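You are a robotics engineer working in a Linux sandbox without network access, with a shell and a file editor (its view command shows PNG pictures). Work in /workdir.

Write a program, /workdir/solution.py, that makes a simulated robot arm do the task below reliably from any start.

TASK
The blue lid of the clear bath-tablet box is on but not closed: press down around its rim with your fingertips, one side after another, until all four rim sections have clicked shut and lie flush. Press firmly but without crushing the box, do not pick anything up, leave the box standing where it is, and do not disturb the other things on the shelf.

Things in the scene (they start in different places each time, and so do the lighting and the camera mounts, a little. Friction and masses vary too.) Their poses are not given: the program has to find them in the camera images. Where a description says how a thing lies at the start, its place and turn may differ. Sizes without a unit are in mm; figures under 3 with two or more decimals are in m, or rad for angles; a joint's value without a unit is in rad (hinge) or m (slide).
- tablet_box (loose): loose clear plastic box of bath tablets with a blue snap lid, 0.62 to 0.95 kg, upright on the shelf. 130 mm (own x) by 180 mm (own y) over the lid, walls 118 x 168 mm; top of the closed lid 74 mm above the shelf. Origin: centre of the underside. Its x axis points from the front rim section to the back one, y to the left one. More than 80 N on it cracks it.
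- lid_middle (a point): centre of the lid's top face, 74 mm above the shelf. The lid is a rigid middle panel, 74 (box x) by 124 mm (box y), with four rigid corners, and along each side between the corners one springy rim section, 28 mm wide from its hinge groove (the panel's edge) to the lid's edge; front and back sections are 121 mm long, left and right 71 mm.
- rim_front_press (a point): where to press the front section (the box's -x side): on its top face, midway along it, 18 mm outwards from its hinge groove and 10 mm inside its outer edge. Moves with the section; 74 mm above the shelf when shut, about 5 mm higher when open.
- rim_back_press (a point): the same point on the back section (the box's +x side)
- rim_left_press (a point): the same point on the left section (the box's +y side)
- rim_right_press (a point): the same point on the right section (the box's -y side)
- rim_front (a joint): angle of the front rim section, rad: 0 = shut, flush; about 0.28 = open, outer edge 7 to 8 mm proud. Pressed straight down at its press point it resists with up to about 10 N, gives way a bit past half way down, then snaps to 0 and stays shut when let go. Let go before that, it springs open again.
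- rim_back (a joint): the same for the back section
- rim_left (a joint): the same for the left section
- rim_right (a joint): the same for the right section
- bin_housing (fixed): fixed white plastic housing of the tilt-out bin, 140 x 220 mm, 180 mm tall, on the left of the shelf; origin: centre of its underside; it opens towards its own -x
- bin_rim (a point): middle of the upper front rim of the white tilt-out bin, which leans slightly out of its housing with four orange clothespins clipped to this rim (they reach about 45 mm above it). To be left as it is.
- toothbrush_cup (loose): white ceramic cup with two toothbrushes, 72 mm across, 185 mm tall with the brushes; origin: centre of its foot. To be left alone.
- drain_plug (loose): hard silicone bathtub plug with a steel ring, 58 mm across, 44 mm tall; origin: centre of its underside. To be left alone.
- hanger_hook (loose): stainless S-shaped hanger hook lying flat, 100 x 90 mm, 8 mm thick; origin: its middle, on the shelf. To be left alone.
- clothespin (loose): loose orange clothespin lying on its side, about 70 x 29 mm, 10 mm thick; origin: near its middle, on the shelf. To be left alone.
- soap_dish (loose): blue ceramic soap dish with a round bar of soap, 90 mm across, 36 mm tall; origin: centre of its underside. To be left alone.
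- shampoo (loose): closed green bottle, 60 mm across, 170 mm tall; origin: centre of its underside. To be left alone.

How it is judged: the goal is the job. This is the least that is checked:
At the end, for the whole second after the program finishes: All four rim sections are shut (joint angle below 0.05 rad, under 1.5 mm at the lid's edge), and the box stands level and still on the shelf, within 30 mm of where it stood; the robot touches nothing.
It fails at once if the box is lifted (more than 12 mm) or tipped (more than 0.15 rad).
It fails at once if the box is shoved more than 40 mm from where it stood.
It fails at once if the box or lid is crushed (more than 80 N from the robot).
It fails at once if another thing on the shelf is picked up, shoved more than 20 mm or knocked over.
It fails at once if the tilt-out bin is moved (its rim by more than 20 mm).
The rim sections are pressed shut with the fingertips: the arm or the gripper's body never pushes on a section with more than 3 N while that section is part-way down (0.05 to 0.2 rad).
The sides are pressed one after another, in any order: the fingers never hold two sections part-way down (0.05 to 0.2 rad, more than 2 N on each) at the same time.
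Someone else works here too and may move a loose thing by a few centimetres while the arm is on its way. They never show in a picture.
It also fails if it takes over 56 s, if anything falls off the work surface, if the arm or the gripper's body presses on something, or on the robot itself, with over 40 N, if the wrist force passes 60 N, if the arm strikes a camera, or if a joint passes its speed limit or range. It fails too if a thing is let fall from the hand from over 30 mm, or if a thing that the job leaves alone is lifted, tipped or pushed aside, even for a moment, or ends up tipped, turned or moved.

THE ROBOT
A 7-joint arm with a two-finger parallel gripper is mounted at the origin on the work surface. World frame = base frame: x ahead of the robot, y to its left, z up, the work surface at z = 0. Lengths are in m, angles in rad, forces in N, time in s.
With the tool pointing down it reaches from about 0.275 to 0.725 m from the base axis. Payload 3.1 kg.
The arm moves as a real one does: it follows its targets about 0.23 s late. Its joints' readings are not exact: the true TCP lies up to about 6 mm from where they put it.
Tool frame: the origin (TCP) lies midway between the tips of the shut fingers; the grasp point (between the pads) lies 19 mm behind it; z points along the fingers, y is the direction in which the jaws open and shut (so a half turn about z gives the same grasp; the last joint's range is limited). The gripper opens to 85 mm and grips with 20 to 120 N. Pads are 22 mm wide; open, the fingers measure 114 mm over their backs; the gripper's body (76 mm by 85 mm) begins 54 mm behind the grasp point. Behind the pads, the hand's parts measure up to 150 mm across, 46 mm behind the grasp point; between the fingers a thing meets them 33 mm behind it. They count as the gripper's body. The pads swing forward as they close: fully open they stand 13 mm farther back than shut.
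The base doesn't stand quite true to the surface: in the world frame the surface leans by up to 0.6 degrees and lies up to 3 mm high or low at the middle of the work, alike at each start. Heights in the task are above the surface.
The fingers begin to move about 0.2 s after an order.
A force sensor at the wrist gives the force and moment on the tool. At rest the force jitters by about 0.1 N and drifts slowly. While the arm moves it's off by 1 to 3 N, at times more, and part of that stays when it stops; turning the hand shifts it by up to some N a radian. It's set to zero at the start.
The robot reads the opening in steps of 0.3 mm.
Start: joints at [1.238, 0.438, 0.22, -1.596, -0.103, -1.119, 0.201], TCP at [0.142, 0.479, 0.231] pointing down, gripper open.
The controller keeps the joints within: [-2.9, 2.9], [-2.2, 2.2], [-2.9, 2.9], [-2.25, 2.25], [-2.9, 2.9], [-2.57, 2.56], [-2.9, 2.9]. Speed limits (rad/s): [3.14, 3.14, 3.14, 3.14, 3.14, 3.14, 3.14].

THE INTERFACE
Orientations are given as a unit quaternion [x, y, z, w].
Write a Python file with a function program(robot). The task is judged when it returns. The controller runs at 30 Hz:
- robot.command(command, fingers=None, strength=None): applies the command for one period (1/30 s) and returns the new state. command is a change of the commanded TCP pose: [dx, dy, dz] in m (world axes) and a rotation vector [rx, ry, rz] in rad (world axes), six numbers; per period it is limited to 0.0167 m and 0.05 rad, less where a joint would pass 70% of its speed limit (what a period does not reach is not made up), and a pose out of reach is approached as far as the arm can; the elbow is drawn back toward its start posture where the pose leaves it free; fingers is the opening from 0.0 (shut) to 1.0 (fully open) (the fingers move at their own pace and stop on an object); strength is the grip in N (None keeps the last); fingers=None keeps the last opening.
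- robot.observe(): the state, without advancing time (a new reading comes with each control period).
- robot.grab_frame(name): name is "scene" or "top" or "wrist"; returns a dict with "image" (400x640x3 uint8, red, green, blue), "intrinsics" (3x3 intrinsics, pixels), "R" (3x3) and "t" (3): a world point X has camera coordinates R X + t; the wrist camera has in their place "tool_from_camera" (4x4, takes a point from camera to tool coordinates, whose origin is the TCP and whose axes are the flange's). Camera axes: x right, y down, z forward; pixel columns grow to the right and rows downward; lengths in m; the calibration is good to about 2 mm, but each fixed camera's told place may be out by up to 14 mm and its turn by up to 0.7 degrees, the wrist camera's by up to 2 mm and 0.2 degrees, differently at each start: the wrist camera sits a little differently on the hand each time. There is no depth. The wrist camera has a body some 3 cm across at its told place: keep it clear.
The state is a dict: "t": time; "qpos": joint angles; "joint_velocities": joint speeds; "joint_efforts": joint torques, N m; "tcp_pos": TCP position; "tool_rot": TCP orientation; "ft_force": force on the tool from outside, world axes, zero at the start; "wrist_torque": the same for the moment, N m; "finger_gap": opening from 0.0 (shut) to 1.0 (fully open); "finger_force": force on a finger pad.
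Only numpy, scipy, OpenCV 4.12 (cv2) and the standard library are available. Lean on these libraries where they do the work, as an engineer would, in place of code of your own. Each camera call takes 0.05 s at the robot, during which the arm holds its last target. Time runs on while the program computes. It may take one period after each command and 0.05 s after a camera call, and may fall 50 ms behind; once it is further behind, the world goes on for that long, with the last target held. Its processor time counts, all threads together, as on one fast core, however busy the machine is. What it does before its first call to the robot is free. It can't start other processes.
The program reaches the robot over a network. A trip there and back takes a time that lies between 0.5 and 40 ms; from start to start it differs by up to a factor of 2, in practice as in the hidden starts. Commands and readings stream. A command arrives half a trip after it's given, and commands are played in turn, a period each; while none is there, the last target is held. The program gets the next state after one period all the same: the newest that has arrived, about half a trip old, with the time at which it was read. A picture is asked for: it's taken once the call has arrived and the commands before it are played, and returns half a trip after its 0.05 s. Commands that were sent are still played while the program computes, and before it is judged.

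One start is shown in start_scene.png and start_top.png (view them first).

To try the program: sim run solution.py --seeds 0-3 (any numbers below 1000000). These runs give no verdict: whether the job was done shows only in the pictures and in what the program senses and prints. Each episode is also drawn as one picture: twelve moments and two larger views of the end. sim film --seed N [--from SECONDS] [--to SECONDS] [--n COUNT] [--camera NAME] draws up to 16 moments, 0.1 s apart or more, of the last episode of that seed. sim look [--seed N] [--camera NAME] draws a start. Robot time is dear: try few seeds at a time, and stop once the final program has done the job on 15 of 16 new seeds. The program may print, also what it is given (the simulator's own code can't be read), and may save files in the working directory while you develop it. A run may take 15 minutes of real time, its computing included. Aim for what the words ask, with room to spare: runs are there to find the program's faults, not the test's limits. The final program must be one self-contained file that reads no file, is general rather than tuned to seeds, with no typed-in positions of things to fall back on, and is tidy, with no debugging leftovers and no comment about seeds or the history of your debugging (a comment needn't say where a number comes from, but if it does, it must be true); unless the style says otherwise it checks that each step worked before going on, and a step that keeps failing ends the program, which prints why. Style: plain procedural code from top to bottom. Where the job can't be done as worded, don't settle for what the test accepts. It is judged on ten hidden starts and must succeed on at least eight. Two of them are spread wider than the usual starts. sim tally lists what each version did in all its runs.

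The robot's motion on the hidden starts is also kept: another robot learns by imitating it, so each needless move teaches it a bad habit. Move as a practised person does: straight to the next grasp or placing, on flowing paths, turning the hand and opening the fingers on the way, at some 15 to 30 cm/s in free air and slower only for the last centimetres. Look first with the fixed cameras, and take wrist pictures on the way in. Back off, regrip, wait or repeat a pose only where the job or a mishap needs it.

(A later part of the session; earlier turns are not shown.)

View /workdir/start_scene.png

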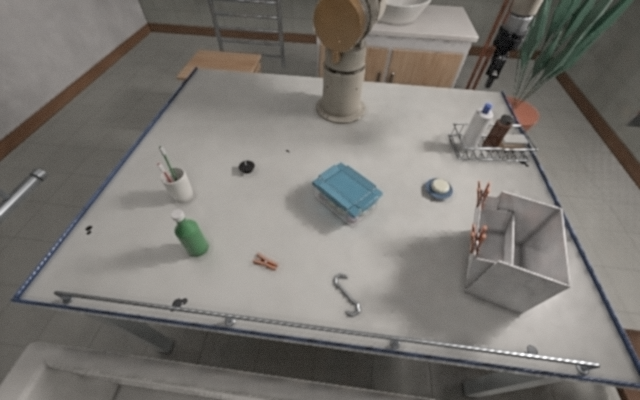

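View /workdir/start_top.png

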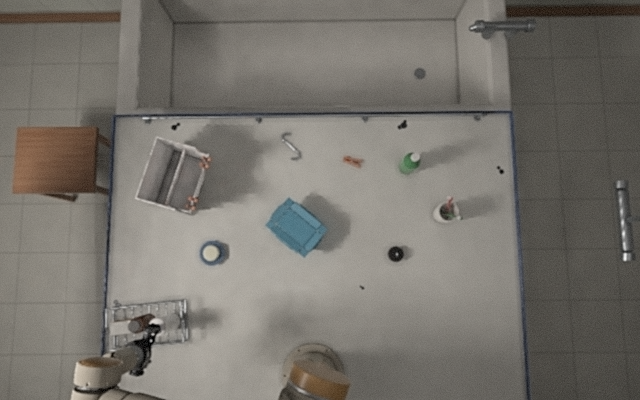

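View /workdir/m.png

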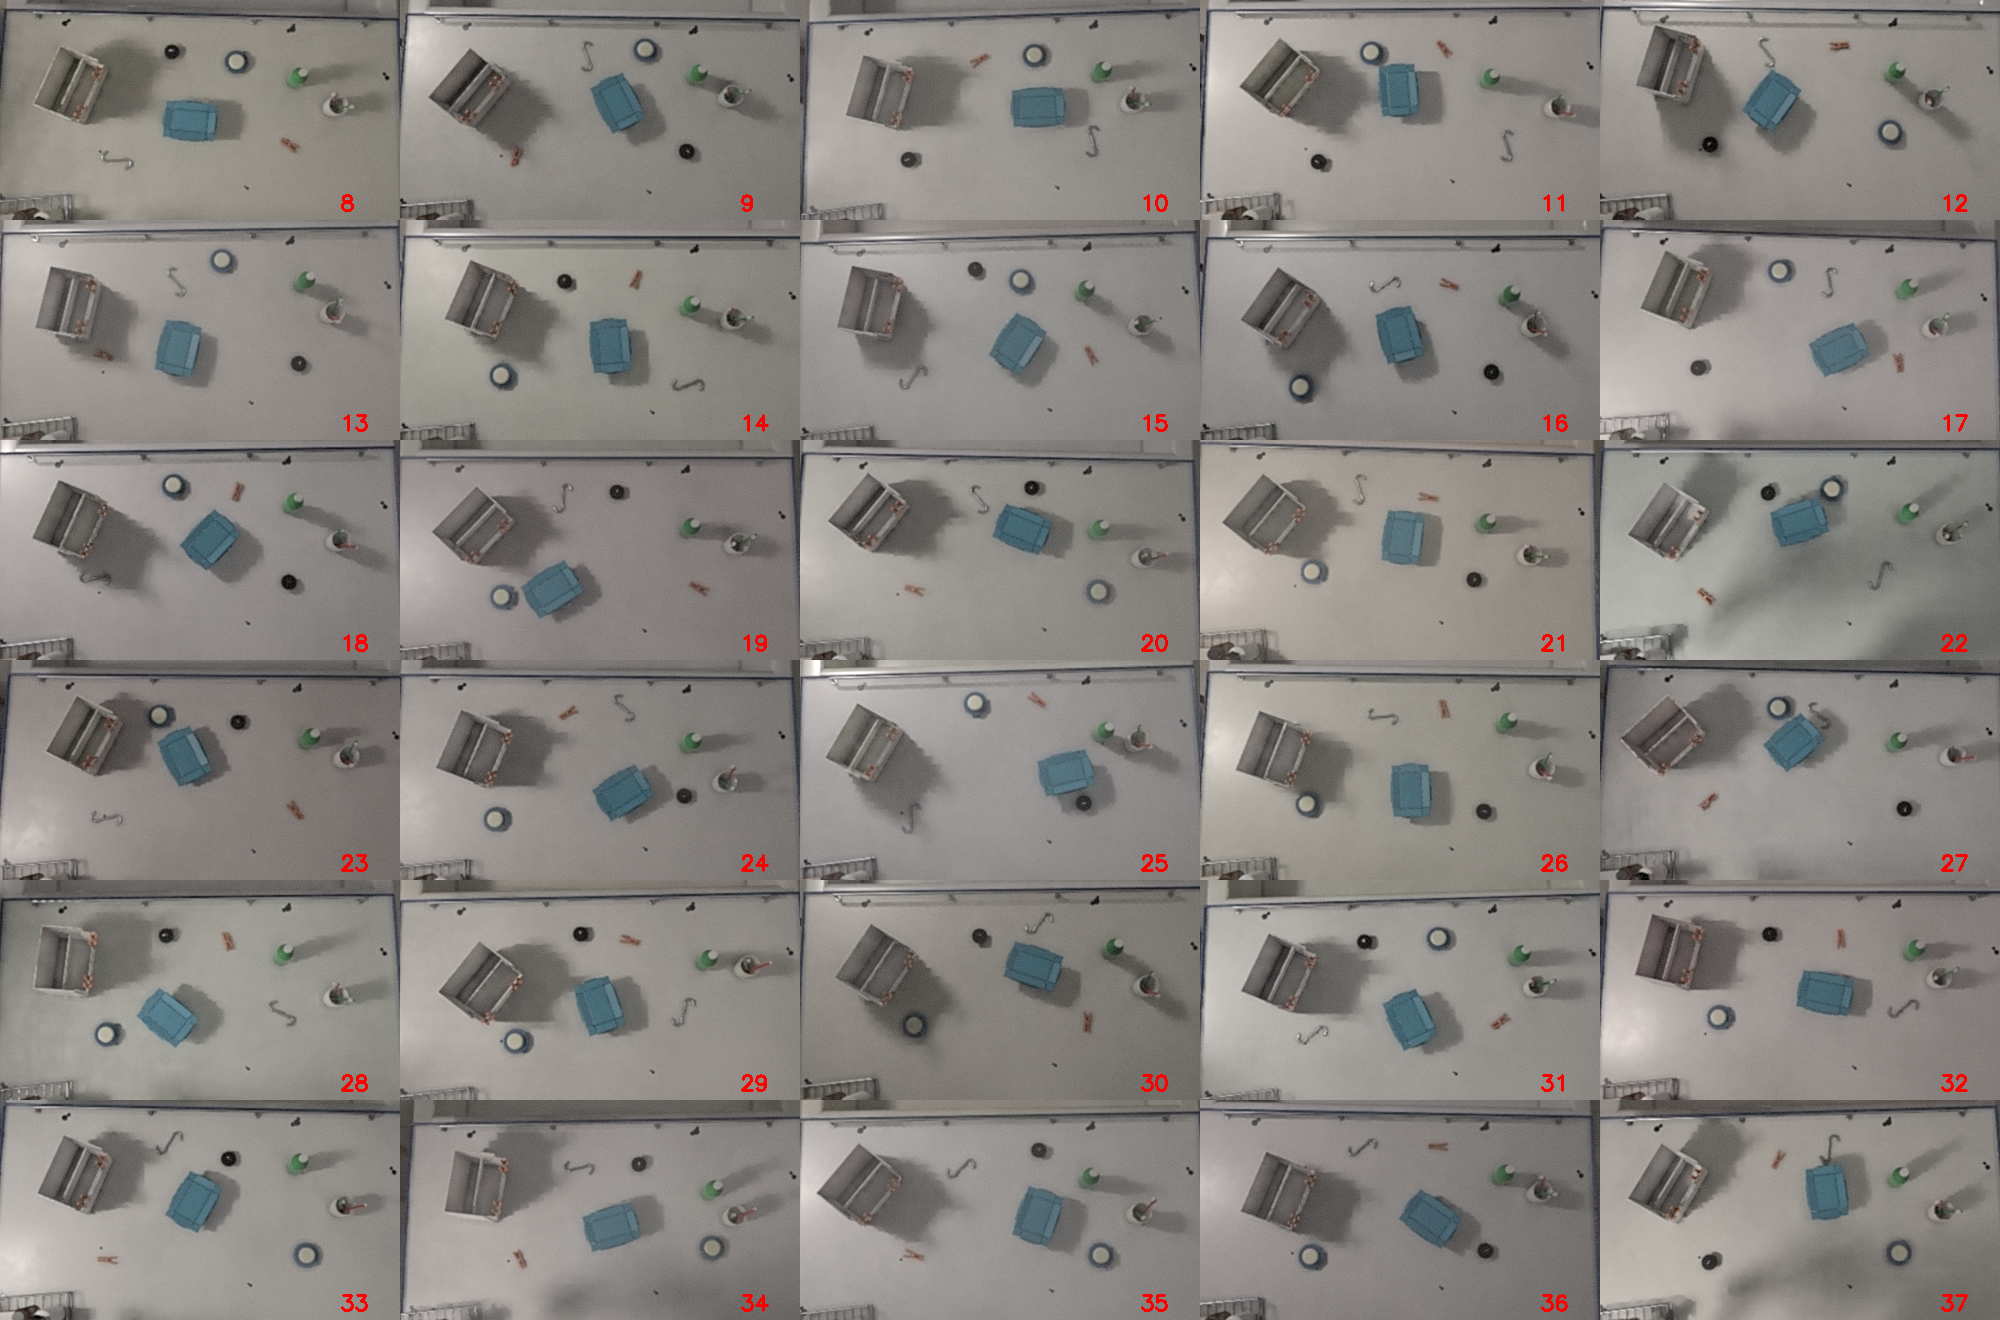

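```bash
cd /workdir; cat > an0.py <<'E'
import cv2,numpy as np,pickle,glob
np.set_printoptions(precision=4,suppress=True)
for f in sorted(glob.glob('d/p*.pkl')):
    s,fr=pickle.load(open(f,'rb'))
    from scipy.spatial.transform import Rotation as Ro
    w=fr['wrist'];T=np.eye(4);T[:3,:3]=Ro.from_quat(s['tool_rot']).as_matrix();T[:3,3]=s['tcp_pos'];C=np.linalg.inv(T@w['tool_from_camera'])
    P1=w['intrinsics']@C[:3];c=fr['scene'];P2=c['intrinsics']@np.c_[c['R'],c['t']]
    hsv=cv2.cvtColor(c['image'],cv2.COLOR_RGB2HSV);m=(hsv[...,0]>105)&(hsv[...,0]<125)&(hsv[...,1]>110);m[:,:440]=0;m[140:]=0;m[:,510:]=0
    n,l,st,ce=cv2.connectedComponentsWithStats(m.astype('u1'));print(st[1:],ce[1:])
    for k in range(1,n):
        X=cv2.triangulatePoints(P1,P2,np.array([421.,170]),np.array([ce[k][0],st[k][1]+1.]));print(X[:3,0]/X[3])
for i in (1,5,10,12,18,21,22,29):
    im=cv2.imread('pics/look_%d.png'%i);h=cv2.cvtColor(cv2.GaussianBlur(im,(3,3),0),cv2.COLOR_BGR2HSV)
    m=((h[...,0]>85)&(h[...,0]<120)&(h[...,1]>60)).astype('u1')
    n,l,st,ce=cv2.connectedComponentsWithStats(m)
    for k in range(1,n):
        if st[k,4]>120: print(i,st[k],np.percentile(h[l==k],[5,50,95],axis=0).T.tolist())
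E
python3 an0.py
cat > ex.py <<'E'
import numpy as np, cv2, pickle, os
from scipy.spatial.transform import Rotation as Ro
def program(robot):
    log=[];frames=[]
    s=robot.observe()
    c=robot.grab_frame('top'); frames.append(('top',s,c))
    h=cv2.cvtColor(cv2.GaussianBlur(c['image'],(3,3),0),cv2.COLOR_RGB2HSV)
    m=cv2.morphologyEx(cv2.inRange(h,(88,70,30),(104,255,255)),cv2.MORPH_OPEN,np.ones((7,7),'u1'))
    k=max(cv2.findContours(m,0,1)[0],key=cv2.contourArea)[:,0]
    d=np.c_[k,np.ones(len(k))]@np.linalg.inv(c['intrinsics']).T@c['R'];o=-c['R'].T@c['t']
    p=(o+d*((.076-o[2])/d[:,2])[:,None])[:,:2]
    (x,y),(a,b),an=cv2.minAreaRect((p*1000).astype('f4'));yaw=np.radians(an)+(np.pi/2 if a>b else 0)
    ctr=np.array([x,y])/1000;print(ctr,a,b,yaw)
    hd=(yaw+np.pi/4)%(np.pi/2)-np.pi/4
    cur=np.r_[s['tcp_pos'],np.arctan2(*Ro.from_quat(s['tool_rot']).as_matrix()[1::-1,0])]
    def step(t):
        nonlocal cur,s
        s=robot.command([*(t-cur)[:3],0,0,(t-cur)[3]],fingers=0.);cur=t.copy();log.append((cur,s))
    def go(t,T,arc=0):
        a=cur.copy();n=int(T*30)
        for i in range(1,n+1):
            u=i/n;u=u*u*(3-2*u);step(a+(t-a)*u+np.array([0,0,arc*4*u*(1-u),0]))
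    def snap():
        s0=robot.observe();f=robot.grab_frame('wrist');frames.append(('wrist',robot.observe(),f,s0))
    ax=np.array([np.cos(hd),np.sin(hd)])
    go(cur+[0,0,.05,0],.6)
    go(np.r_[ctr-.03*ax,.24,hd],3,.02);snap();go(cur,.6);snap()
    go(np.r_[ctr-.03*ax,.18,hd],.6);snap();go(cur,.6);snap()
    ex=np.array([np.cos(yaw),np.sin(yaw)]);ey=np.array([-ex[1],ex[0]])
    for q,v in ((ex*.053,.006),(ey*.078,.012),(-ex*.053,.02),(-ey*.078,.012)):
        go(np.r_[ctr+q,.10,hd],1);go(cur,.5);snap()
        f0=s['ft_force'][2]
        while s['ft_force'][2]-f0<16 and cur[2]>.05: step(cur-[0,0,v/30,0])
        if v<.01: go(cur,.6)
        go(np.r_[cur[:2],.10,hd],.5)
    go(np.r_[ctr-.03*ax,.18,hd],1);go(cur,.6);snap()
    pickle.dump((log,frames),open('/workdir/d/ex.pkl','wb'))
E
sim run ex.py --seeds 0
```

```text
[] []
[[498  98   6   8  29]] [[500.5517 101.8621]]
[0.1849 0.4973 0.1724]
1 [ 308  199   57   58 1896] [[98.0, 98.0, 99.0], [72.75, 96.0, 104.0], [90.0, 100.0, 112.0]]
5 [ 270  172   55   46 1675] [[97.0, 98.0, 98.0], [65.0, 78.0, 83.0], [99.0, 110.0, 122.0]]
10 [ 289  165   39   51 1767] [[97.0, 98.0, 98.0], [68.0, 94.0, 102.0], [102.0, 115.0, 132.0]]
12 [ 267  202   42   53 1611] [[98.0, 99.0, 99.0], [64.0, 82.0, 86.0], [112.0, 121.0, 129.0]]
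18 [ 234  223   57   53 1825] [[99.0, 99.0, 100.0], [67.0, 82.0, 88.0], [104.0, 114.0, 123.0]]
21 [ 282  159   55   47 1884] [[98.0, 98.0, 99.0], [73.0, 100.0, 106.0], [99.0, 113.0, 126.0]]
22 [ 269  168   52   57 1678] [[98.0, 98.0, 99.0], [64.0, 96.0, 104.0], [95.0, 106.0, 113.0]]
29 [ 316  164   55   46 1796] [[97.0, 98.0, 98.0], [68.0, 90.0, 99.0], [89.0, 101.0, 109.0]]
seed 0: ran (29.15 s, 0.1 s of it while the program computed)
  peaks (forces smoothed over 0.04 s; joint_speed as a share of its limit): {'wrist_N': 53.75, 'joint_speed': 0.19}
  printed:
    [0.54587946 0.00621445] 135.21278381347656 184.57489013671875 1.0354302407620282
seed 0 drawn, picture: /workdir/pics/film_3_0.png
1 run
```

```bash
cd /workdir; cat > an1.py <<'E'
import cv2,numpy as np,pickle
np.set_printoptions(precision=4,suppress=True)
log,fr=pickle.load(open('d/ex.pkl','rb'))
W=[f for f in fr if f[0]=='wrist']
I=[f[2]['image'][...,::-1] for f in W]
cv2.imwrite('m.png',np.vstack([np.hstack(I[i:i+3]) for i in (0,3,6)]))
for f in W: print(f[3]['t'],f[1]['t'],f[3]['tcp_pos'],f[1]['tcp_pos'],f[2].keys())
for c,s in log:
    if c[2]<.088: print('%.2f c%.1f z%.1f  dxy %.1f %.1f'%(s['t'],c[2]*1e3,s['tcp_pos'][2]*1e3,*(1e3*(s['tcp_pos']-c[:3])[:2])),np.round(s['ft_force'],1),round(s['finger_gap'],3))
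E
python3 an1.py
```

View /workdir/m.png

View /workdir/pics/film_3_0.png

```text
3.7167 3.85 [0.5118 0.0299 0.2438] [0.5177 0.0244 0.2413] dict_keys(['image', 'intrinsics', 'tool_from_camera'])
4.45 4.525 [0.5205 0.0214 0.2392] [0.5203 0.0213 0.2398] dict_keys(['image', 'intrinsics', 'tool_from_camera'])
5.125 5.2 [0.5213 0.0215 0.2039] [0.5209 0.0214 0.1949] dict_keys(['image', 'intrinsics', 'tool_from_camera'])
5.8 5.8833 [0.5202 0.0213 0.1781] [0.5199 0.0213 0.1778] dict_keys(['image', 'intrinsics', 'tool_from_camera'])
7.3833 7.4667 [0.5746 0.0516 0.101 ] [0.5753 0.0518 0.101 ] dict_keys(['image', 'intrinsics', 'tool_from_camera'])
14.8333 14.9083 [0.48   0.0458 0.1001] [0.4798 0.0459 0.1001] dict_keys(['image', 'intrinsics', 'tool_from_camera'])
19.4417 19.5167 [ 0.5195 -0.0388  0.1003] [ 0.5195 -0.039   0.1002] dict_keys(['image', 'intrinsics', 'tool_from_camera'])
23.1167 23.1917 [ 0.6134 -0.0336  0.1005] [ 0.6135 -0.0336  0.1004] dict_keys(['image', 'intrinsics', 'tool_from_camera'])
27.7583 27.8417 [0.521  0.0212 0.1798] [0.521  0.0213 0.18  ] dict_keys(['image', 'intrinsics', 'tool_from_camera'])
9.47 c88.0 z90.3  dxy 1.1 -0.1 [ 1.8 -3.6  0.1] 0.0
9.50 c87.8 z90.0  dxy 1.0 -0.1 [ 1.5 -3.3  0. ] 0.0
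9.53 c87.6 z89.6  dxy 0.9 -0.1 [ 2.  -3.4 -0.2] 0.0
9.57 c87.4 z89.3  dxy 0.9 -0.1 [ 2.  -3.4  0.2] 0.0
9.60 c87.2 z89.1  dxy 0.9 -0.1 [ 2.1 -3.5  0.5] 0.0
9.63 c87.0 z88.8  dxy 0.9 -0.1 [ 2.1 -3.4  0.2] 0.0
9.67 c86.8 z88.6  dxy 0.9 -0.1 [ 1.7 -3.6  0.2] 0.0
9.70 c86.6 z88.4  dxy 0.9 -0.1 [ 1.8 -3.4  0.2] 0.0
9.73 c86.4 z88.1  dxy 0.8 -0.1 [ 1.8 -3.3  0. ] 0.0
9.77 c86.2 z87.9  dxy 0.8 -0.1 [ 1.6 -3.2  0.2] 0.0
9.80 c86.0 z87.7  dxy 0.8 -0.1 [ 1.8 -3.2  0.1] 0.0
9.83 c85.8 z87.5  dxy 0.8 -0.1 [ 1.8 -3.4  0.3] 0.0
9.87 c85.6 z87.3  dxy 0.8 -0.1 [ 1.7 -3.4  0. ] 0.0
9.90 c85.4 z87.1  dxy 0.8 -0.1 [ 1.6 -3.1  0. ] 0.0
9.93 c85.2 z86.9  dxy 0.8 -0.1 [ 1.5 -3.2 -0. ] 0.0
9.97 c85.0 z86.7  dxy 0.8 -0.1 [ 1.4 -3.3 -0.1] 0.0
10.00 c84.8 z86.5  dxy 0.8 -0.1 [ 1.9 -3.2  0.1] 0.0
10.03 c84.6 z86.3  dxy 0.8 -0.1 [ 1.9 -3.  -0.1] 0.0
10.07 c84.4 z86.1  dxy 0.8 -0.1 [ 1.8 -3.3  0.1] 0.0
10.10 c84.2 z85.9  dxy 0.8 -0.1 [ 1.9 -3.4  0.2] 0.0
10.13 c84.0 z85.6  dxy 0.8 -0.1 [ 2.  -3.3 -0.1] 0.0
10.17 c83.8 z85.5  dxy 0.8 -0.1 [ 1.6 -3.   0.2] 0.0
10.20 c83.6 z85.2  dxy 0.8 -0.1 [ 1.7 -3.2  0.1] 0.0
10.23 c83.4 z85.1  dxy 0.8 -0.1 [ 1.6 -3.1  0.2] 0.0
10.27 c83.2 z84.8  dxy 0.8 -0.1 [ 1.6 -3.2  0. ] 0.0
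10.30 c83.0 z84.6  dxy 0.8 -0.1 [ 1.9 -3.5  0.3] 0.0
10.33 c82.8 z84.4  dxy 0.8 -0.1 [ 2.  -3.3 -0. ] 0.0
10.37 c82.6 z84.2  dxy 0.8 -0.1 [ 1.7 -3.5  0. ] 0.0
10.40 c82.4 z84.0  dxy 0.8 -0.1 [ 1.7 -3.2  0.2] 0.0
10.43 c82.2 z83.8  dxy 0.8 -0.1 [ 2.  -3.3  0.1] 0.0
10.47 c82.0 z83.6  dxy 0.8 -0.1 [ 2.1 -3.   0.3] 0.0
10.50 c81.8 z83.4  dxy 0.8 -0.1 [ 1.9 -3.2  0.4] 0.0
10.53 c81.6 z83.2  dxy 0.8 -0.1 [ 2.  -3.3  0.2] 0.0
10.57 c81.4 z83.0  dxy 0.8 -0.1 [ 1.7 -3.5  0.2] 0.0
10.60 c81.2 z82.8  dxy 0.8 -0.1 [ 2.1 -3.3  0.4] 0.0
10.63 c81.0 z82.6  dxy 0.8 -0.1 [ 2.  -3.5  0.3] 0.0
10.67 c80.8 z82.4  dxy 0.8 -0.1 [ 2.1 -3.4  0.4] 0.0
10.70 c80.6 z82.2  dxy 0.8 -0.1 [ 2.2 -3.4  0.4] 0.0
10.73 c80.4 z82.0  dxy 0.8 -0.1 [ 1.9 -3.4 -0. ] 0.0
10.77 c80.2 z81.8  dxy 0.8 -0.1 [ 1.6 -3.3  0.4] 0.0
10.80 c80.0 z81.6  dxy 0.8 -0.1 [ 1.6 -3.5  0.1] 0.0
10.83 c79.8 z81.4  dxy 0.8 -0.1 [ 1.7 -3.4  0.1] 0.0
10.87 c79.6 z81.2  dxy 0.8 -0.1 [ 1.7 -3.4  0.2] 0.0
10.90 c79.4 z81.0  dxy 0.8 -0.1 [ 2.  -3.3  0.3] 0.0
10.93 c79.2 z80.8  dxy 0.8 -0.1 [ 1.9 -3.5  0.1] 0.0
10.97 c79.0 z80.6  dxy 0.8 -0.1 [ 1.8 -3.1  0.1] 0.0
11.00 c78.8 z80.4  dxy 0.8 -0.1 [ 2.  -3.3 -0.1] 0.0
11.03 c78.6 z80.2  dxy 0.8 -0.1 [ 1.8 -3.5  0.2] 0.0
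11.07 c78.4 z80.0  dxy 0.8 -0.1 [ 2.  -3.2 -0. ] 0.0
11.10 c78.2 z79.8  dxy 0.8 -0.1 [ 1.8 -3.6  0.1] 0.0
11.13 c78.0 z79.6  dxy 0.8 -0.1 [ 1.8 -3.5  0.4] 0.0
11.17 c77.8 z79.5  dxy 0.8 -0.1 [ 1.3 -2.9  1.3] 0.0
11.20 c77.6 z79.4  dxy 0.9 -0.1 [ 1.3 -2.8  2.3] 0.0
11.23 c77.4 z79.2  dxy 0.9 -0.1 [ 1.1 -2.5  3.2] 0.0
11.27 c77.2 z79.1  dxy 0.9 -0.0 [ 0.7 -2.6  4.3] -0.0
11.30 c77.0 z79.0  dxy 1.0 -0.0 [ 0.4 -2.6  5.4] -0.0
11.33 c76.8 z78.9  dxy 1.0 0.0 [ 0.  -2.3  6.2] -0.0
11.37 c76.6 z78.7  dxy 1.0 0.0 [-0.2 -2.2  7.4] -0.0
11.40 c76.4 z78.6  dxy 1.0 0.1 [-0.3 -2.1  8.3] -0.0
11.43 c76.2 z78.5  dxy 1.1 0.1 [-0.3 -1.7  8.8] -0.0
11.47 c76.0 z78.3  dxy 1.1 0.1 [-0.7 -1.7  9.4] -0.0
11.50 c75.8 z78.2  dxy 1.1 0.2 [-0.8 -1.5  9.8] -0.0
11.53 c75.6 z78.0  dxy 1.1 0.2 [-1.  -1.6 10.8] -0.0
11.57 c75.4 z77.9  dxy 1.2 0.2 [-1.  -1.2 11.2] -0.0
11.60 c75.2 z77.7  dxy 1.2 0.3 [-1.1 -1.3 11.2] -0.0
11.63 c75.0 z77.5  dxy 1.2 0.3 [-1.  -1.4 11.5] -0.0
11.67 c74.8 z77.3  dxy 1.2 0.3 [-0.9 -1.5 10.8] -0.0
11.70 c74.6 z77.1  dxy 1.2 0.4 [-0.5 -1.4  9.5] -0.0
11.73 c74.4 z76.8  dxy 1.3 0.4 [ 0.6 -1.5  7.5] 0.0
11.77 c74.2 z76.4  dxy 1.2 0.5 [ 1.3 -2.1  2.7] 0.0
11.80 c74.0 z75.8  dxy 1.0 0.3 [ 1.8 -3.2  0.3] 0.0
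11.83 c73.8 z75.3  dxy 0.7 0.0 [ 1.4 -3.5 -0.2] 0.0
11.87 c73.6 z75.0  dxy 0.6 -0.2 [ 1.4 -3.6  0.1] 0.0
11.90 c73.4 z74.8  dxy 0.6 -0.3 [ 2.  -3.5  0. ] 0.0
11.93 c73.2 z74.6  dxy 0.6 -0.3 [ 2.2 -3.5  0.1] 0.0
11.97 c73.0 z74.4  dxy 0.6 -0.3 [ 1.9 -3.2 -0.1] 0.0
12.00 c72.8 z74.3  dxy 0.7 -0.3 [ 1.1 -3.   3.2] 0.0
12.03 c72.6 z74.3  dxy 0.7 -0.3 [ 0.6 -3.1  3.5] 0.0
12.07 c72.4 z74.3  dxy 0.7 -0.3 [ 0.  -3.1  6.4] 0.0
12.10 c72.2 z74.3  dxy 0.7 -0.3 [-1.  -2.7  8.2] 0.0
12.13 c72.0 z74.2  dxy 0.7 -0.3 [-1.6 -2.4 10.1] 0.0
12.17 c71.8 z74.2  dxy 0.7 -0.3 [-2.2 -2.2 12.6] 0.0
12.20 c71.6 z74.2  dxy 0.7 -0.3 [-2.7 -2.  14.5] 0.0
12.23 c71.4 z74.1  dxy 0.7 -0.3 [-3.4 -1.6 16.6] 0.0
12.27 c71.4 z74.1  dxy 0.7 -0.3 [-4.2 -1.8 18.4] 0.0
12.30 c71.4 z74.1  dxy 0.7 -0.3 [-4.8 -1.2 20.4] 0.0
12.33 c71.4 z74.1  dxy 0.8 -0.3 [-5.2 -1.  22.8] 0.0
12.37 c71.4 z74.0  dxy 0.8 -0.3 [-5.8 -0.9 24.3] 0.0
12.40 c71.4 z74.0  dxy 0.8 -0.3 [-6.5 -0.7 26. ] 0.0
12.43 c71.4 z74.0  dxy 0.8 -0.3 [-6.9 -0.6 27. ] 0.0
12.47 c71.4 z74.0  dxy 0.8 -0.3 [-7.  -0.5 27.8] 0.0
12.50 c71.4 z74.0  dxy 0.8 -0.3 [-7.1 -0.6 28.3] 0.0
12.53 c71.4 z74.0  dxy 0.8 -0.3 [-7.3 -0.4 28.7] 0.0
12.57 c71.4 z74.0  dxy 0.8 -0.3 [-7.4 -0.4 29. ] 0.0
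12.60 c71.4 z74.0  dxy 0.8 -0.3 [-7.3 -0.5 29.5] 0.0
12.63 c71.4 z74.0  dxy 0.8 -0.3 [-7.7 -0.4 30. ] 0.0
12.67 c71.4 z74.0  dxy 0.8 -0.3 [-7.9 -0.5 30.1] 0.0
12.70 c71.4 z74.0  dxy 0.8 -0.3 [-7.7 -0.3 30.3] 0.0
12.73 c71.4 z74.0  dxy 0.8 -0.3 [-8.  -0.3 30.6] 0.0
12.77 c71.4 z73.9  dxy 0.8 -0.3 [-7.9 -0.5 31. ] 0.0
12.80 c71.4 z73.9  dxy 0.8 -0.3 [-8.  -0.2 31.4] 0.0
12.83 c71.4 z73.9  dxy 0.8 -0.3 [-8.  -0.3 31.6] 0.0
12.87 c71.8 z73.9  dxy 0.8 -0.3 [-8.1 -0.3 31.8] 0.0
12.90 c72.8 z73.9  dxy 0.8 -0.3 [-8.1 -0.1 32.1] 0.0
12.93 c74.4 z73.9  dxy 0.8 -0.3 [-8.3 -0.1 32.3] 0.0
12.97 c76.4 z73.9  dxy 0.8 -0.3 [-8.3 -0.4 32.7] 0.0
13.00 c78.8 z73.9  dxy 0.8 -0.3 [-8.3 -0.4 32.6] 0.0
13.03 c81.5 z73.9  dxy 0.8 -0.3 [-8.5 -0.5 33.1] 0.0
13.07 c84.3 z73.9  dxy 0.8 -0.3 [-8.5 -0.7 33.3] 0.0
13.10 c87.1 z73.9  dxy 0.8 -0.3 [-8.8 -1.  33.6] 0.0
15.94 c87.6 z90.8  dxy 0.8 -0.0 [ 1.8 -3.   0. ] 0.0
15.97 c87.2 z90.3  dxy 0.8 0.0 [ 1.7 -2.9  0. ] 0.0
16.01 c86.8 z89.9  dxy 0.8 0.0 [ 1.6 -3.1  0.5] 0.0
16.04 c86.4 z89.5  dxy 0.7 0.0 [ 2.  -3.6  0.2] 0.0
16.07 c86.0 z89.1  dxy 0.7 0.0 [ 1.9 -3.3  0.3] 0.0
16.11 c85.6 z88.7  dxy 0.7 0.0 [ 1.8 -3.3  0.2] 0.0
16.14 c85.2 z88.3  dxy 0.7 0.0 [ 2.  -3.1  0.1] 0.0
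16.18 c84.8 z87.9  dxy 0.7 0.1 [ 1.7 -3.3  0.3] 0.0
16.21 c84.4 z87.5  dxy 0.7 0.1 [ 1.8 -3.6 -0.1] 0.0
16.24 c84.0 z87.1  dxy 0.7 0.1 [ 1.9 -3.5  0.1] 0.0
16.27 c83.6 z86.7  dxy 0.7 0.1 [ 1.9 -3.5  0.2] 0.0
16.31 c83.2 z86.2  dxy 0.7 0.1 [ 1.8 -3.7  0.3] 0.0
16.34 c82.8 z85.8  dxy 0.7 0.1 [ 2.  -3.5  0.1] 0.0
16.38 c82.4 z85.4  dxy 0.7 0.1 [ 1.5 -3.7  0.1] 0.0
16.41 c82.0 z85.0  dxy 0.7 0.1 [ 1.4 -3.5  0.4] 0.0
16.44 c81.6 z84.6  dxy 0.7 0.1 [ 1.3 -3.6  0.1] 0.0
16.48 c81.2 z84.2  dxy 0.7 0.1 [ 1.7 -3.1  0.1] 0.0
16.51 c80.8 z83.8  dxy 0.7 0.1 [ 1.9 -3.   0.3] 0.0
16.54 c80.4 z83.4  dxy 0.6 0.1 [ 1.6 -3.3  0.1] 0.0
16.57 c80.0 z83.0  dxy 0.6 0.1 [ 1.7 -3.3  0.1] 0.0
16.61 c79.6 z82.6  dxy 0.6 0.1 [ 1.9 -3.2 -0.1] 0.0
16.64 c79.2 z82.2  dxy 0.6 0.2 [ 1.8 -3.1  0.3] 0.0
16.68 c78.8 z81.8  dxy 0.6 0.2 [ 1.7 -3.   0.3] 0.0
16.71 c78.4 z81.4  dxy 0.6 0.2 [ 1.8 -2.9  0.3] 0.0
16.74 c78.0 z81.0  dxy 0.6 0.2 [ 1.8 -3.2  0.2] 0.0
16.77 c77.6 z80.6  dxy 0.6 0.2 [ 1.6 -3.2  0.3] 0.0
16.81 c77.2 z80.2  dxy 0.6 0.2 [ 1.7 -3.   0.2] 0.0
16.84 c76.8 z79.8  dxy 0.6 0.2 [ 2.2 -3.2  0. ] 0.0
16.88 c76.4 z79.4  dxy 0.6 0.2 [ 2.  -3.2  0.2] 0.0
16.91 c76.0 z79.0  dxy 0.6 0.2 [ 2.1 -3.3  0.4] 0.0
16.94 c75.6 z78.6  dxy 0.6 0.2 [ 0.9 -2.8  3. ] 0.0
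16.98 c75.2 z78.4  dxy 0.5 0.2 [-0.2 -1.8  5.7] -0.0
17.01 c74.8 z78.1  dxy 0.5 0.2 [-0.6 -1.7  8.1] -0.0
17.04 c74.4 z77.8  dxy 0.4 0.3 [-1.6 -1.4 10.3] -0.0
17.07 c74.0 z77.5  dxy 0.4 0.3 [-1.9 -0.7 11.4] -0.0
17.11 c73.6 z77.1  dxy 0.3 0.4 [-2.4 -0.3 12.5] -0.0
17.14 c73.2 z76.7  dxy 0.3 0.4 [-2.4 -0.  11.5] -0.0
17.18 c72.8 z76.3  dxy 0.2 0.4 [-1.8 -1.   8.7] -0.0
17.21 c72.4 z75.7  dxy 0.3 0.4 [-0.2 -2.3  2. ] -0.0
17.24 c72.0 z75.1  dxy 0.6 0.3 [ 1.7 -3.4  0.2] 0.0
17.27 c71.6 z74.6  dxy 0.8 0.1 [ 2.  -3.4  0. ] 0.0
17.31 c71.2 z74.3  dxy 0.8 -0.0 [ 1.4 -3.4 -0. ] 0.0
17.34 c70.8 z73.8  dxy 0.8 -0.1 [ 2.  -3.4  0. ] 0.0
17.38 c70.4 z73.6  dxy 0.8 -0.1 [-0.7 -1.8 12. ] 0.0
17.41 c70.0 z73.6  dxy 0.8 -0.1 [-1.1 -1.4 13.3] 0.0
17.44 c69.6 z73.5  dxy 0.9 -0.1 [-3.3 -1.5 20.9] 0.0
17.48 c70.0 z73.4  dxy 0.9 -0.1 [-4.6  0.3 26.1] 0.0
17.51 c71.1 z73.4  dxy 0.9 -0.1 [-5.9  0.1 30.6] 0.0
17.54 c72.8 z73.3  dxy 0.9 -0.1 [-7.5  0.7 37. ] 0.0
17.57 c74.9 z73.2  dxy 0.9 -0.1 [-8.9  1.6 40.9] 0.0
17.61 c77.5 z73.2  dxy 0.9 -0.1 [-9.3  1.9 43.6] 0.0
17.64 c80.3 z73.2  dxy 0.9 -0.1 [-8.8  1.5 42.3] 0.0
17.68 c83.3 z73.2  dxy 0.9 -0.1 [-8.9  1.4 42.2] 0.0
17.71 c86.3 z73.2  dxy 0.9 -0.1 [-9.2  1.5 42.7] 0.0
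20.15 c87.3 z92.8  dxy 2.1 0.3 [ 2.  -3.7  0.5] 0.0
20.18 c86.7 z92.0  dxy 1.8 0.4 [ 1.7 -3.4  0.2] 0.0
20.22 c86.0 z91.2  dxy 1.6 0.4 [ 1.3 -3.4  0.3] 0.0
20.25 c85.3 z90.5  dxy 1.4 0.4 [ 1.6 -3.3  0.1] 0.0
20.28 c84.7 z89.7  dxy 1.4 0.5 [ 1.7 -3.6  0.4] 0.0
20.32 c84.0 z89.0  dxy 1.4 0.6 [ 2.  -3.2  0.1] 0.0
20.35 c83.3 z88.3  dxy 1.4 0.6 [ 1.7 -3.1  0.1] 0.0
20.38 c82.7 z87.7  dxy 1.3 0.5 [ 2.  -3.1  0.2] 0.0
20.42 c82.0 z87.0  dxy 1.2 0.2 [ 1.9 -3.1  0.1] 0.0
20.45 c81.3 z86.4  dxy 1.1 -0.1 [ 1.7 -3.   0.2] 0.0
20.48 c80.7 z85.7  dxy 1.0 -0.4 [ 1.6 -3.4  0.2] 0.0
20.52 c80.0 z85.0  dxy 1.0 -0.6 [ 1.5 -3.5  0.3] 0.0
20.55 c79.3 z84.4  dxy 0.9 -0.7 [ 1.7 -3.4  0. ] 0.0
20.58 c78.7 z83.7  dxy 0.9 -0.8 [ 2.1 -3.2  0.2] 0.0
20.62 c78.0 z83.0  dxy 0.9 -0.9 [ 2.1 -3.2 -0.1] 0.0
20.65 c77.3 z82.4  dxy 0.8 -1.1 [ 2.  -3.4  0.1] 0.0
20.68 c76.7 z81.7  dxy 0.8 -1.2 [ 1.9 -3.4  1.5] 0.0
20.72 c76.0 z81.1  dxy 0.8 -1.3 [ 0.8 -3.   4.1] -0.0
20.75 c75.3 z80.6  dxy 0.7 -1.5 [-0.  -2.4  6. ] -0.0
20.78 c74.7 z80.1  dxy 0.7 -1.6 [-0.7 -2.7  7.7] -0.0
20.82 c74.0 z79.5  dxy 0.6 -1.7 [-0.7 -2.4  7.8] -0.0
20.85 c73.3 z78.8  dxy 0.5 -1.8 [-0.6 -2.7  7.7] -0.0
20.88 c72.7 z78.1  dxy 0.5 -1.9 [-0.2 -3.1  5.3] 0.0
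20.92 c72.0 z77.3  dxy 0.4 -1.9 [-0.  -3.8  0.7] 0.0
20.95 c71.3 z76.4  dxy 0.7 -1.9 [ 1.4 -3.5  0.3] 0.0
20.98 c70.7 z75.6  dxy 0.8 -1.8 [ 1.8 -3.9  0. ] 0.0
21.02 c70.0 z74.9  dxy 0.8 -1.5 [ 1.5 -3.2  0.2] 0.0
21.05 c69.3 z74.3  dxy 0.8 -1.2 [ 1.7 -3.2  0.3] 0.0
21.08 c68.7 z73.9  dxy 0.9 -1.2 [-1.2 -2.6 15.4] 0.0
21.12 c68.0 z73.9  dxy 0.9 -1.3 [-2.2 -1.  17.9] 0.0
21.15 c68.4 z73.7  dxy 0.9 -1.2 [-4.4 -1.  28.5] 0.0
21.18 c69.6 z73.6  dxy 1.0 -1.3 [-6.6  1.  35. ] 0.0
21.22 c71.3 z73.5  dxy 1.0 -1.3 [-7.9  1.3 41.5] 0.0
21.25 c73.6 z73.3  dxy 1.0 -1.3 [-9.9  2.3 49.2] 0.0
21.28 c76.3 z73.3  dxy 1.1 -1.3 [-11.    3.4  52.4] 0.0
21.32 c79.3 z73.3  dxy 1.1 -1.3 [-11.1   3.   52.1] 0.0
21.35 c82.4 z73.3  dxy 1.1 -1.3 [-10.9   2.7  51.8] 0.0
21.38 c85.6 z73.3  dxy 1.1 -1.3 [-11.1   3.2  52.3] 0.0
24.23 c87.6 z90.8  dxy 0.9 -0.2 [ 2.2 -3.3  0.5] 0.0
24.26 c87.2 z90.4  dxy 0.9 -0.2 [ 2.3 -3.3  0. ] 0.0
24.29 c86.8 z90.0  dxy 0.9 -0.1 [ 2.1 -3.4  0. ] 0.0
24.32 c86.4 z89.6  dxy 0.8 -0.1 [ 1.9 -3.3  0.7] 0.0
24.36 c86.0 z89.1  dxy 0.8 -0.1 [ 1.5 -3.2  0.2] 0.0
24.39 c85.6 z88.7  dxy 0.8 -0.1 [ 1.7 -3.2  0.1] 0.0
24.43 c85.2 z88.3  dxy 0.8 -0.1 [ 1.9 -3.4  0.5] 0.0
24.46 c84.8 z87.9  dxy 0.8 -0.1 [ 1.5 -3.5  0.2] 0.0
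24.49 c84.4 z87.5  dxy 0.8 -0.1 [ 1.7 -3.4  0.2] 0.0
24.52 c84.0 z87.1  dxy 0.8 -0.1 [ 1.6 -3.6  0.5] 0.0
24.56 c83.6 z86.7  dxy 0.8 -0.1 [ 1.7 -3.1  0.5] 0.0
24.59 c83.2 z86.3  dxy 0.8 -0.1 [ 2.  -3.1  0.8] 0.0
24.62 c82.8 z85.9  dxy 0.8 -0.1 [ 2.  -3.1  0.4] 0.0
24.66 c82.4 z85.5  dxy 0.8 -0.1 [ 1.7 -2.8  0.3] 0.0
24.69 c82.0 z85.1  dxy 0.8 -0.1 [ 1.6 -3.   0.2] 0.0
24.73 c81.6 z84.7  dxy 0.8 -0.1 [ 1.1 -3.   0.2] 0.0
24.76 c81.2 z84.3  dxy 0.8 -0.1 [ 1.3 -3.2  0. ] 0.0
24.79 c80.8 z83.9  dxy 0.8 -0.0 [ 1.4 -3.5  0.2] 0.0
24.82 c80.4 z83.5  dxy 0.8 -0.0 [ 1.7 -3.  -0.2] 0.0
24.86 c80.0 z83.1  dxy 0.8 0.0 [ 2.1 -3.1  0.1] 0.0
24.89 c79.6 z82.7  dxy 0.8 -0.0 [ 1.9 -3.2  0.9] 0.0
24.93 c79.2 z82.4  dxy 0.9 -0.0 [ 1.5 -3.2  2.2] 0.0
24.96 c78.8 z82.1  dxy 1.0 -0.1 [ 1.1 -3.   3.2] 0.0
24.99 c78.4 z81.9  dxy 1.1 -0.1 [ 0.9 -3.7  4.2] 0.0
25.02 c78.0 z81.6  dxy 1.1 -0.1 [ 1.3 -3.6  4.9] -0.0
25.06 c77.6 z81.2  dxy 1.2 -0.2 [ 1.2 -3.5  6. ] -0.0
25.09 c77.2 z80.9  dxy 1.3 -0.2 [ 1.1 -3.4  6.3] -0.0
25.12 c76.8 z80.6  dxy 1.3 -0.2 [ 1.  -4.1  6.8] -0.0
25.16 c76.4 z80.2  dxy 1.4 -0.3 [ 1.2 -4.4  7.3] -0.0
25.19 c76.0 z79.8  dxy 1.5 -0.3 [ 1.4 -4.4  6.7] -0.0
25.23 c75.6 z79.4  dxy 1.5 -0.3 [ 2.  -4.9  6.3] -0.0
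25.26 c75.2 z79.0  dxy 1.6 -0.4 [ 2.2 -5.3  5.1] 0.0
25.29 c74.8 z78.5  dxy 1.6 -0.4 [ 2.7 -5.3  3.5] 0.0
25.32 c74.4 z77.9  dxy 1.5 -0.2 [ 2.1 -3.8  0.8] 0.0
25.36 c74.0 z77.1  dxy 1.0 0.2 [ 1.3 -3.4  0.3] 0.0
25.39 c73.6 z76.3  dxy 0.7 0.6 [ 1.5 -2.8 -0.1] 0.0
25.43 c73.2 z75.8  dxy 0.5 0.7 [ 1.7 -3.1 -0.4] 0.0
25.46 c72.8 z75.4  dxy 0.5 0.6 [ 1.5 -3.  -0.1] 0.0
25.49 c72.4 z75.1  dxy 0.5 0.4 [ 2.3 -3.2  0.2] 0.0
25.52 c72.0 z74.8  dxy 0.6 0.4 [ 0.9 -2.9  5.3] 0.0
25.56 c71.6 z74.7  dxy 0.6 0.5 [-0.9 -2.6  6.3] 0.0
25.59 c71.2 z74.7  dxy 0.6 0.5 [-1.6 -2.5 10.2] 0.0
25.62 c70.8 z74.6  dxy 0.6 0.4 [-3.2 -1.3 15.4] 0.0
25.66 c70.4 z74.5  dxy 0.6 0.4 [-4.1 -0.5 16.8] 0.0
25.69 c70.8 z74.4  dxy 0.7 0.4 [-5.3 -0.9 21.4] 0.0
25.73 c71.8 z74.4  dxy 0.8 0.4 [-6.1 -0.6 24.1] 0.0
25.76 c73.5 z74.3  dxy 0.9 0.3 [-6.3 -0.1 27. ] 0.0
25.79 c75.6 z74.3  dxy 1.1 0.2 [-6.6 -0.4 29.4] 0.0
25.82 c78.1 z74.3  dxy 1.2 0.1 [-6.8 -0.5 30.1] 0.0
25.86 c80.8 z74.3  dxy 1.2 0.1 [-6.7 -0.1 30. ] 0.0
25.89 c83.7 z74.3  dxy 1.2 0.1 [-6.8 -0.2 30. ] 0.0
25.93 c86.7 z74.3  dxy 1.2 0.1 [-6.9 -0.5 30.3] 0.0
```

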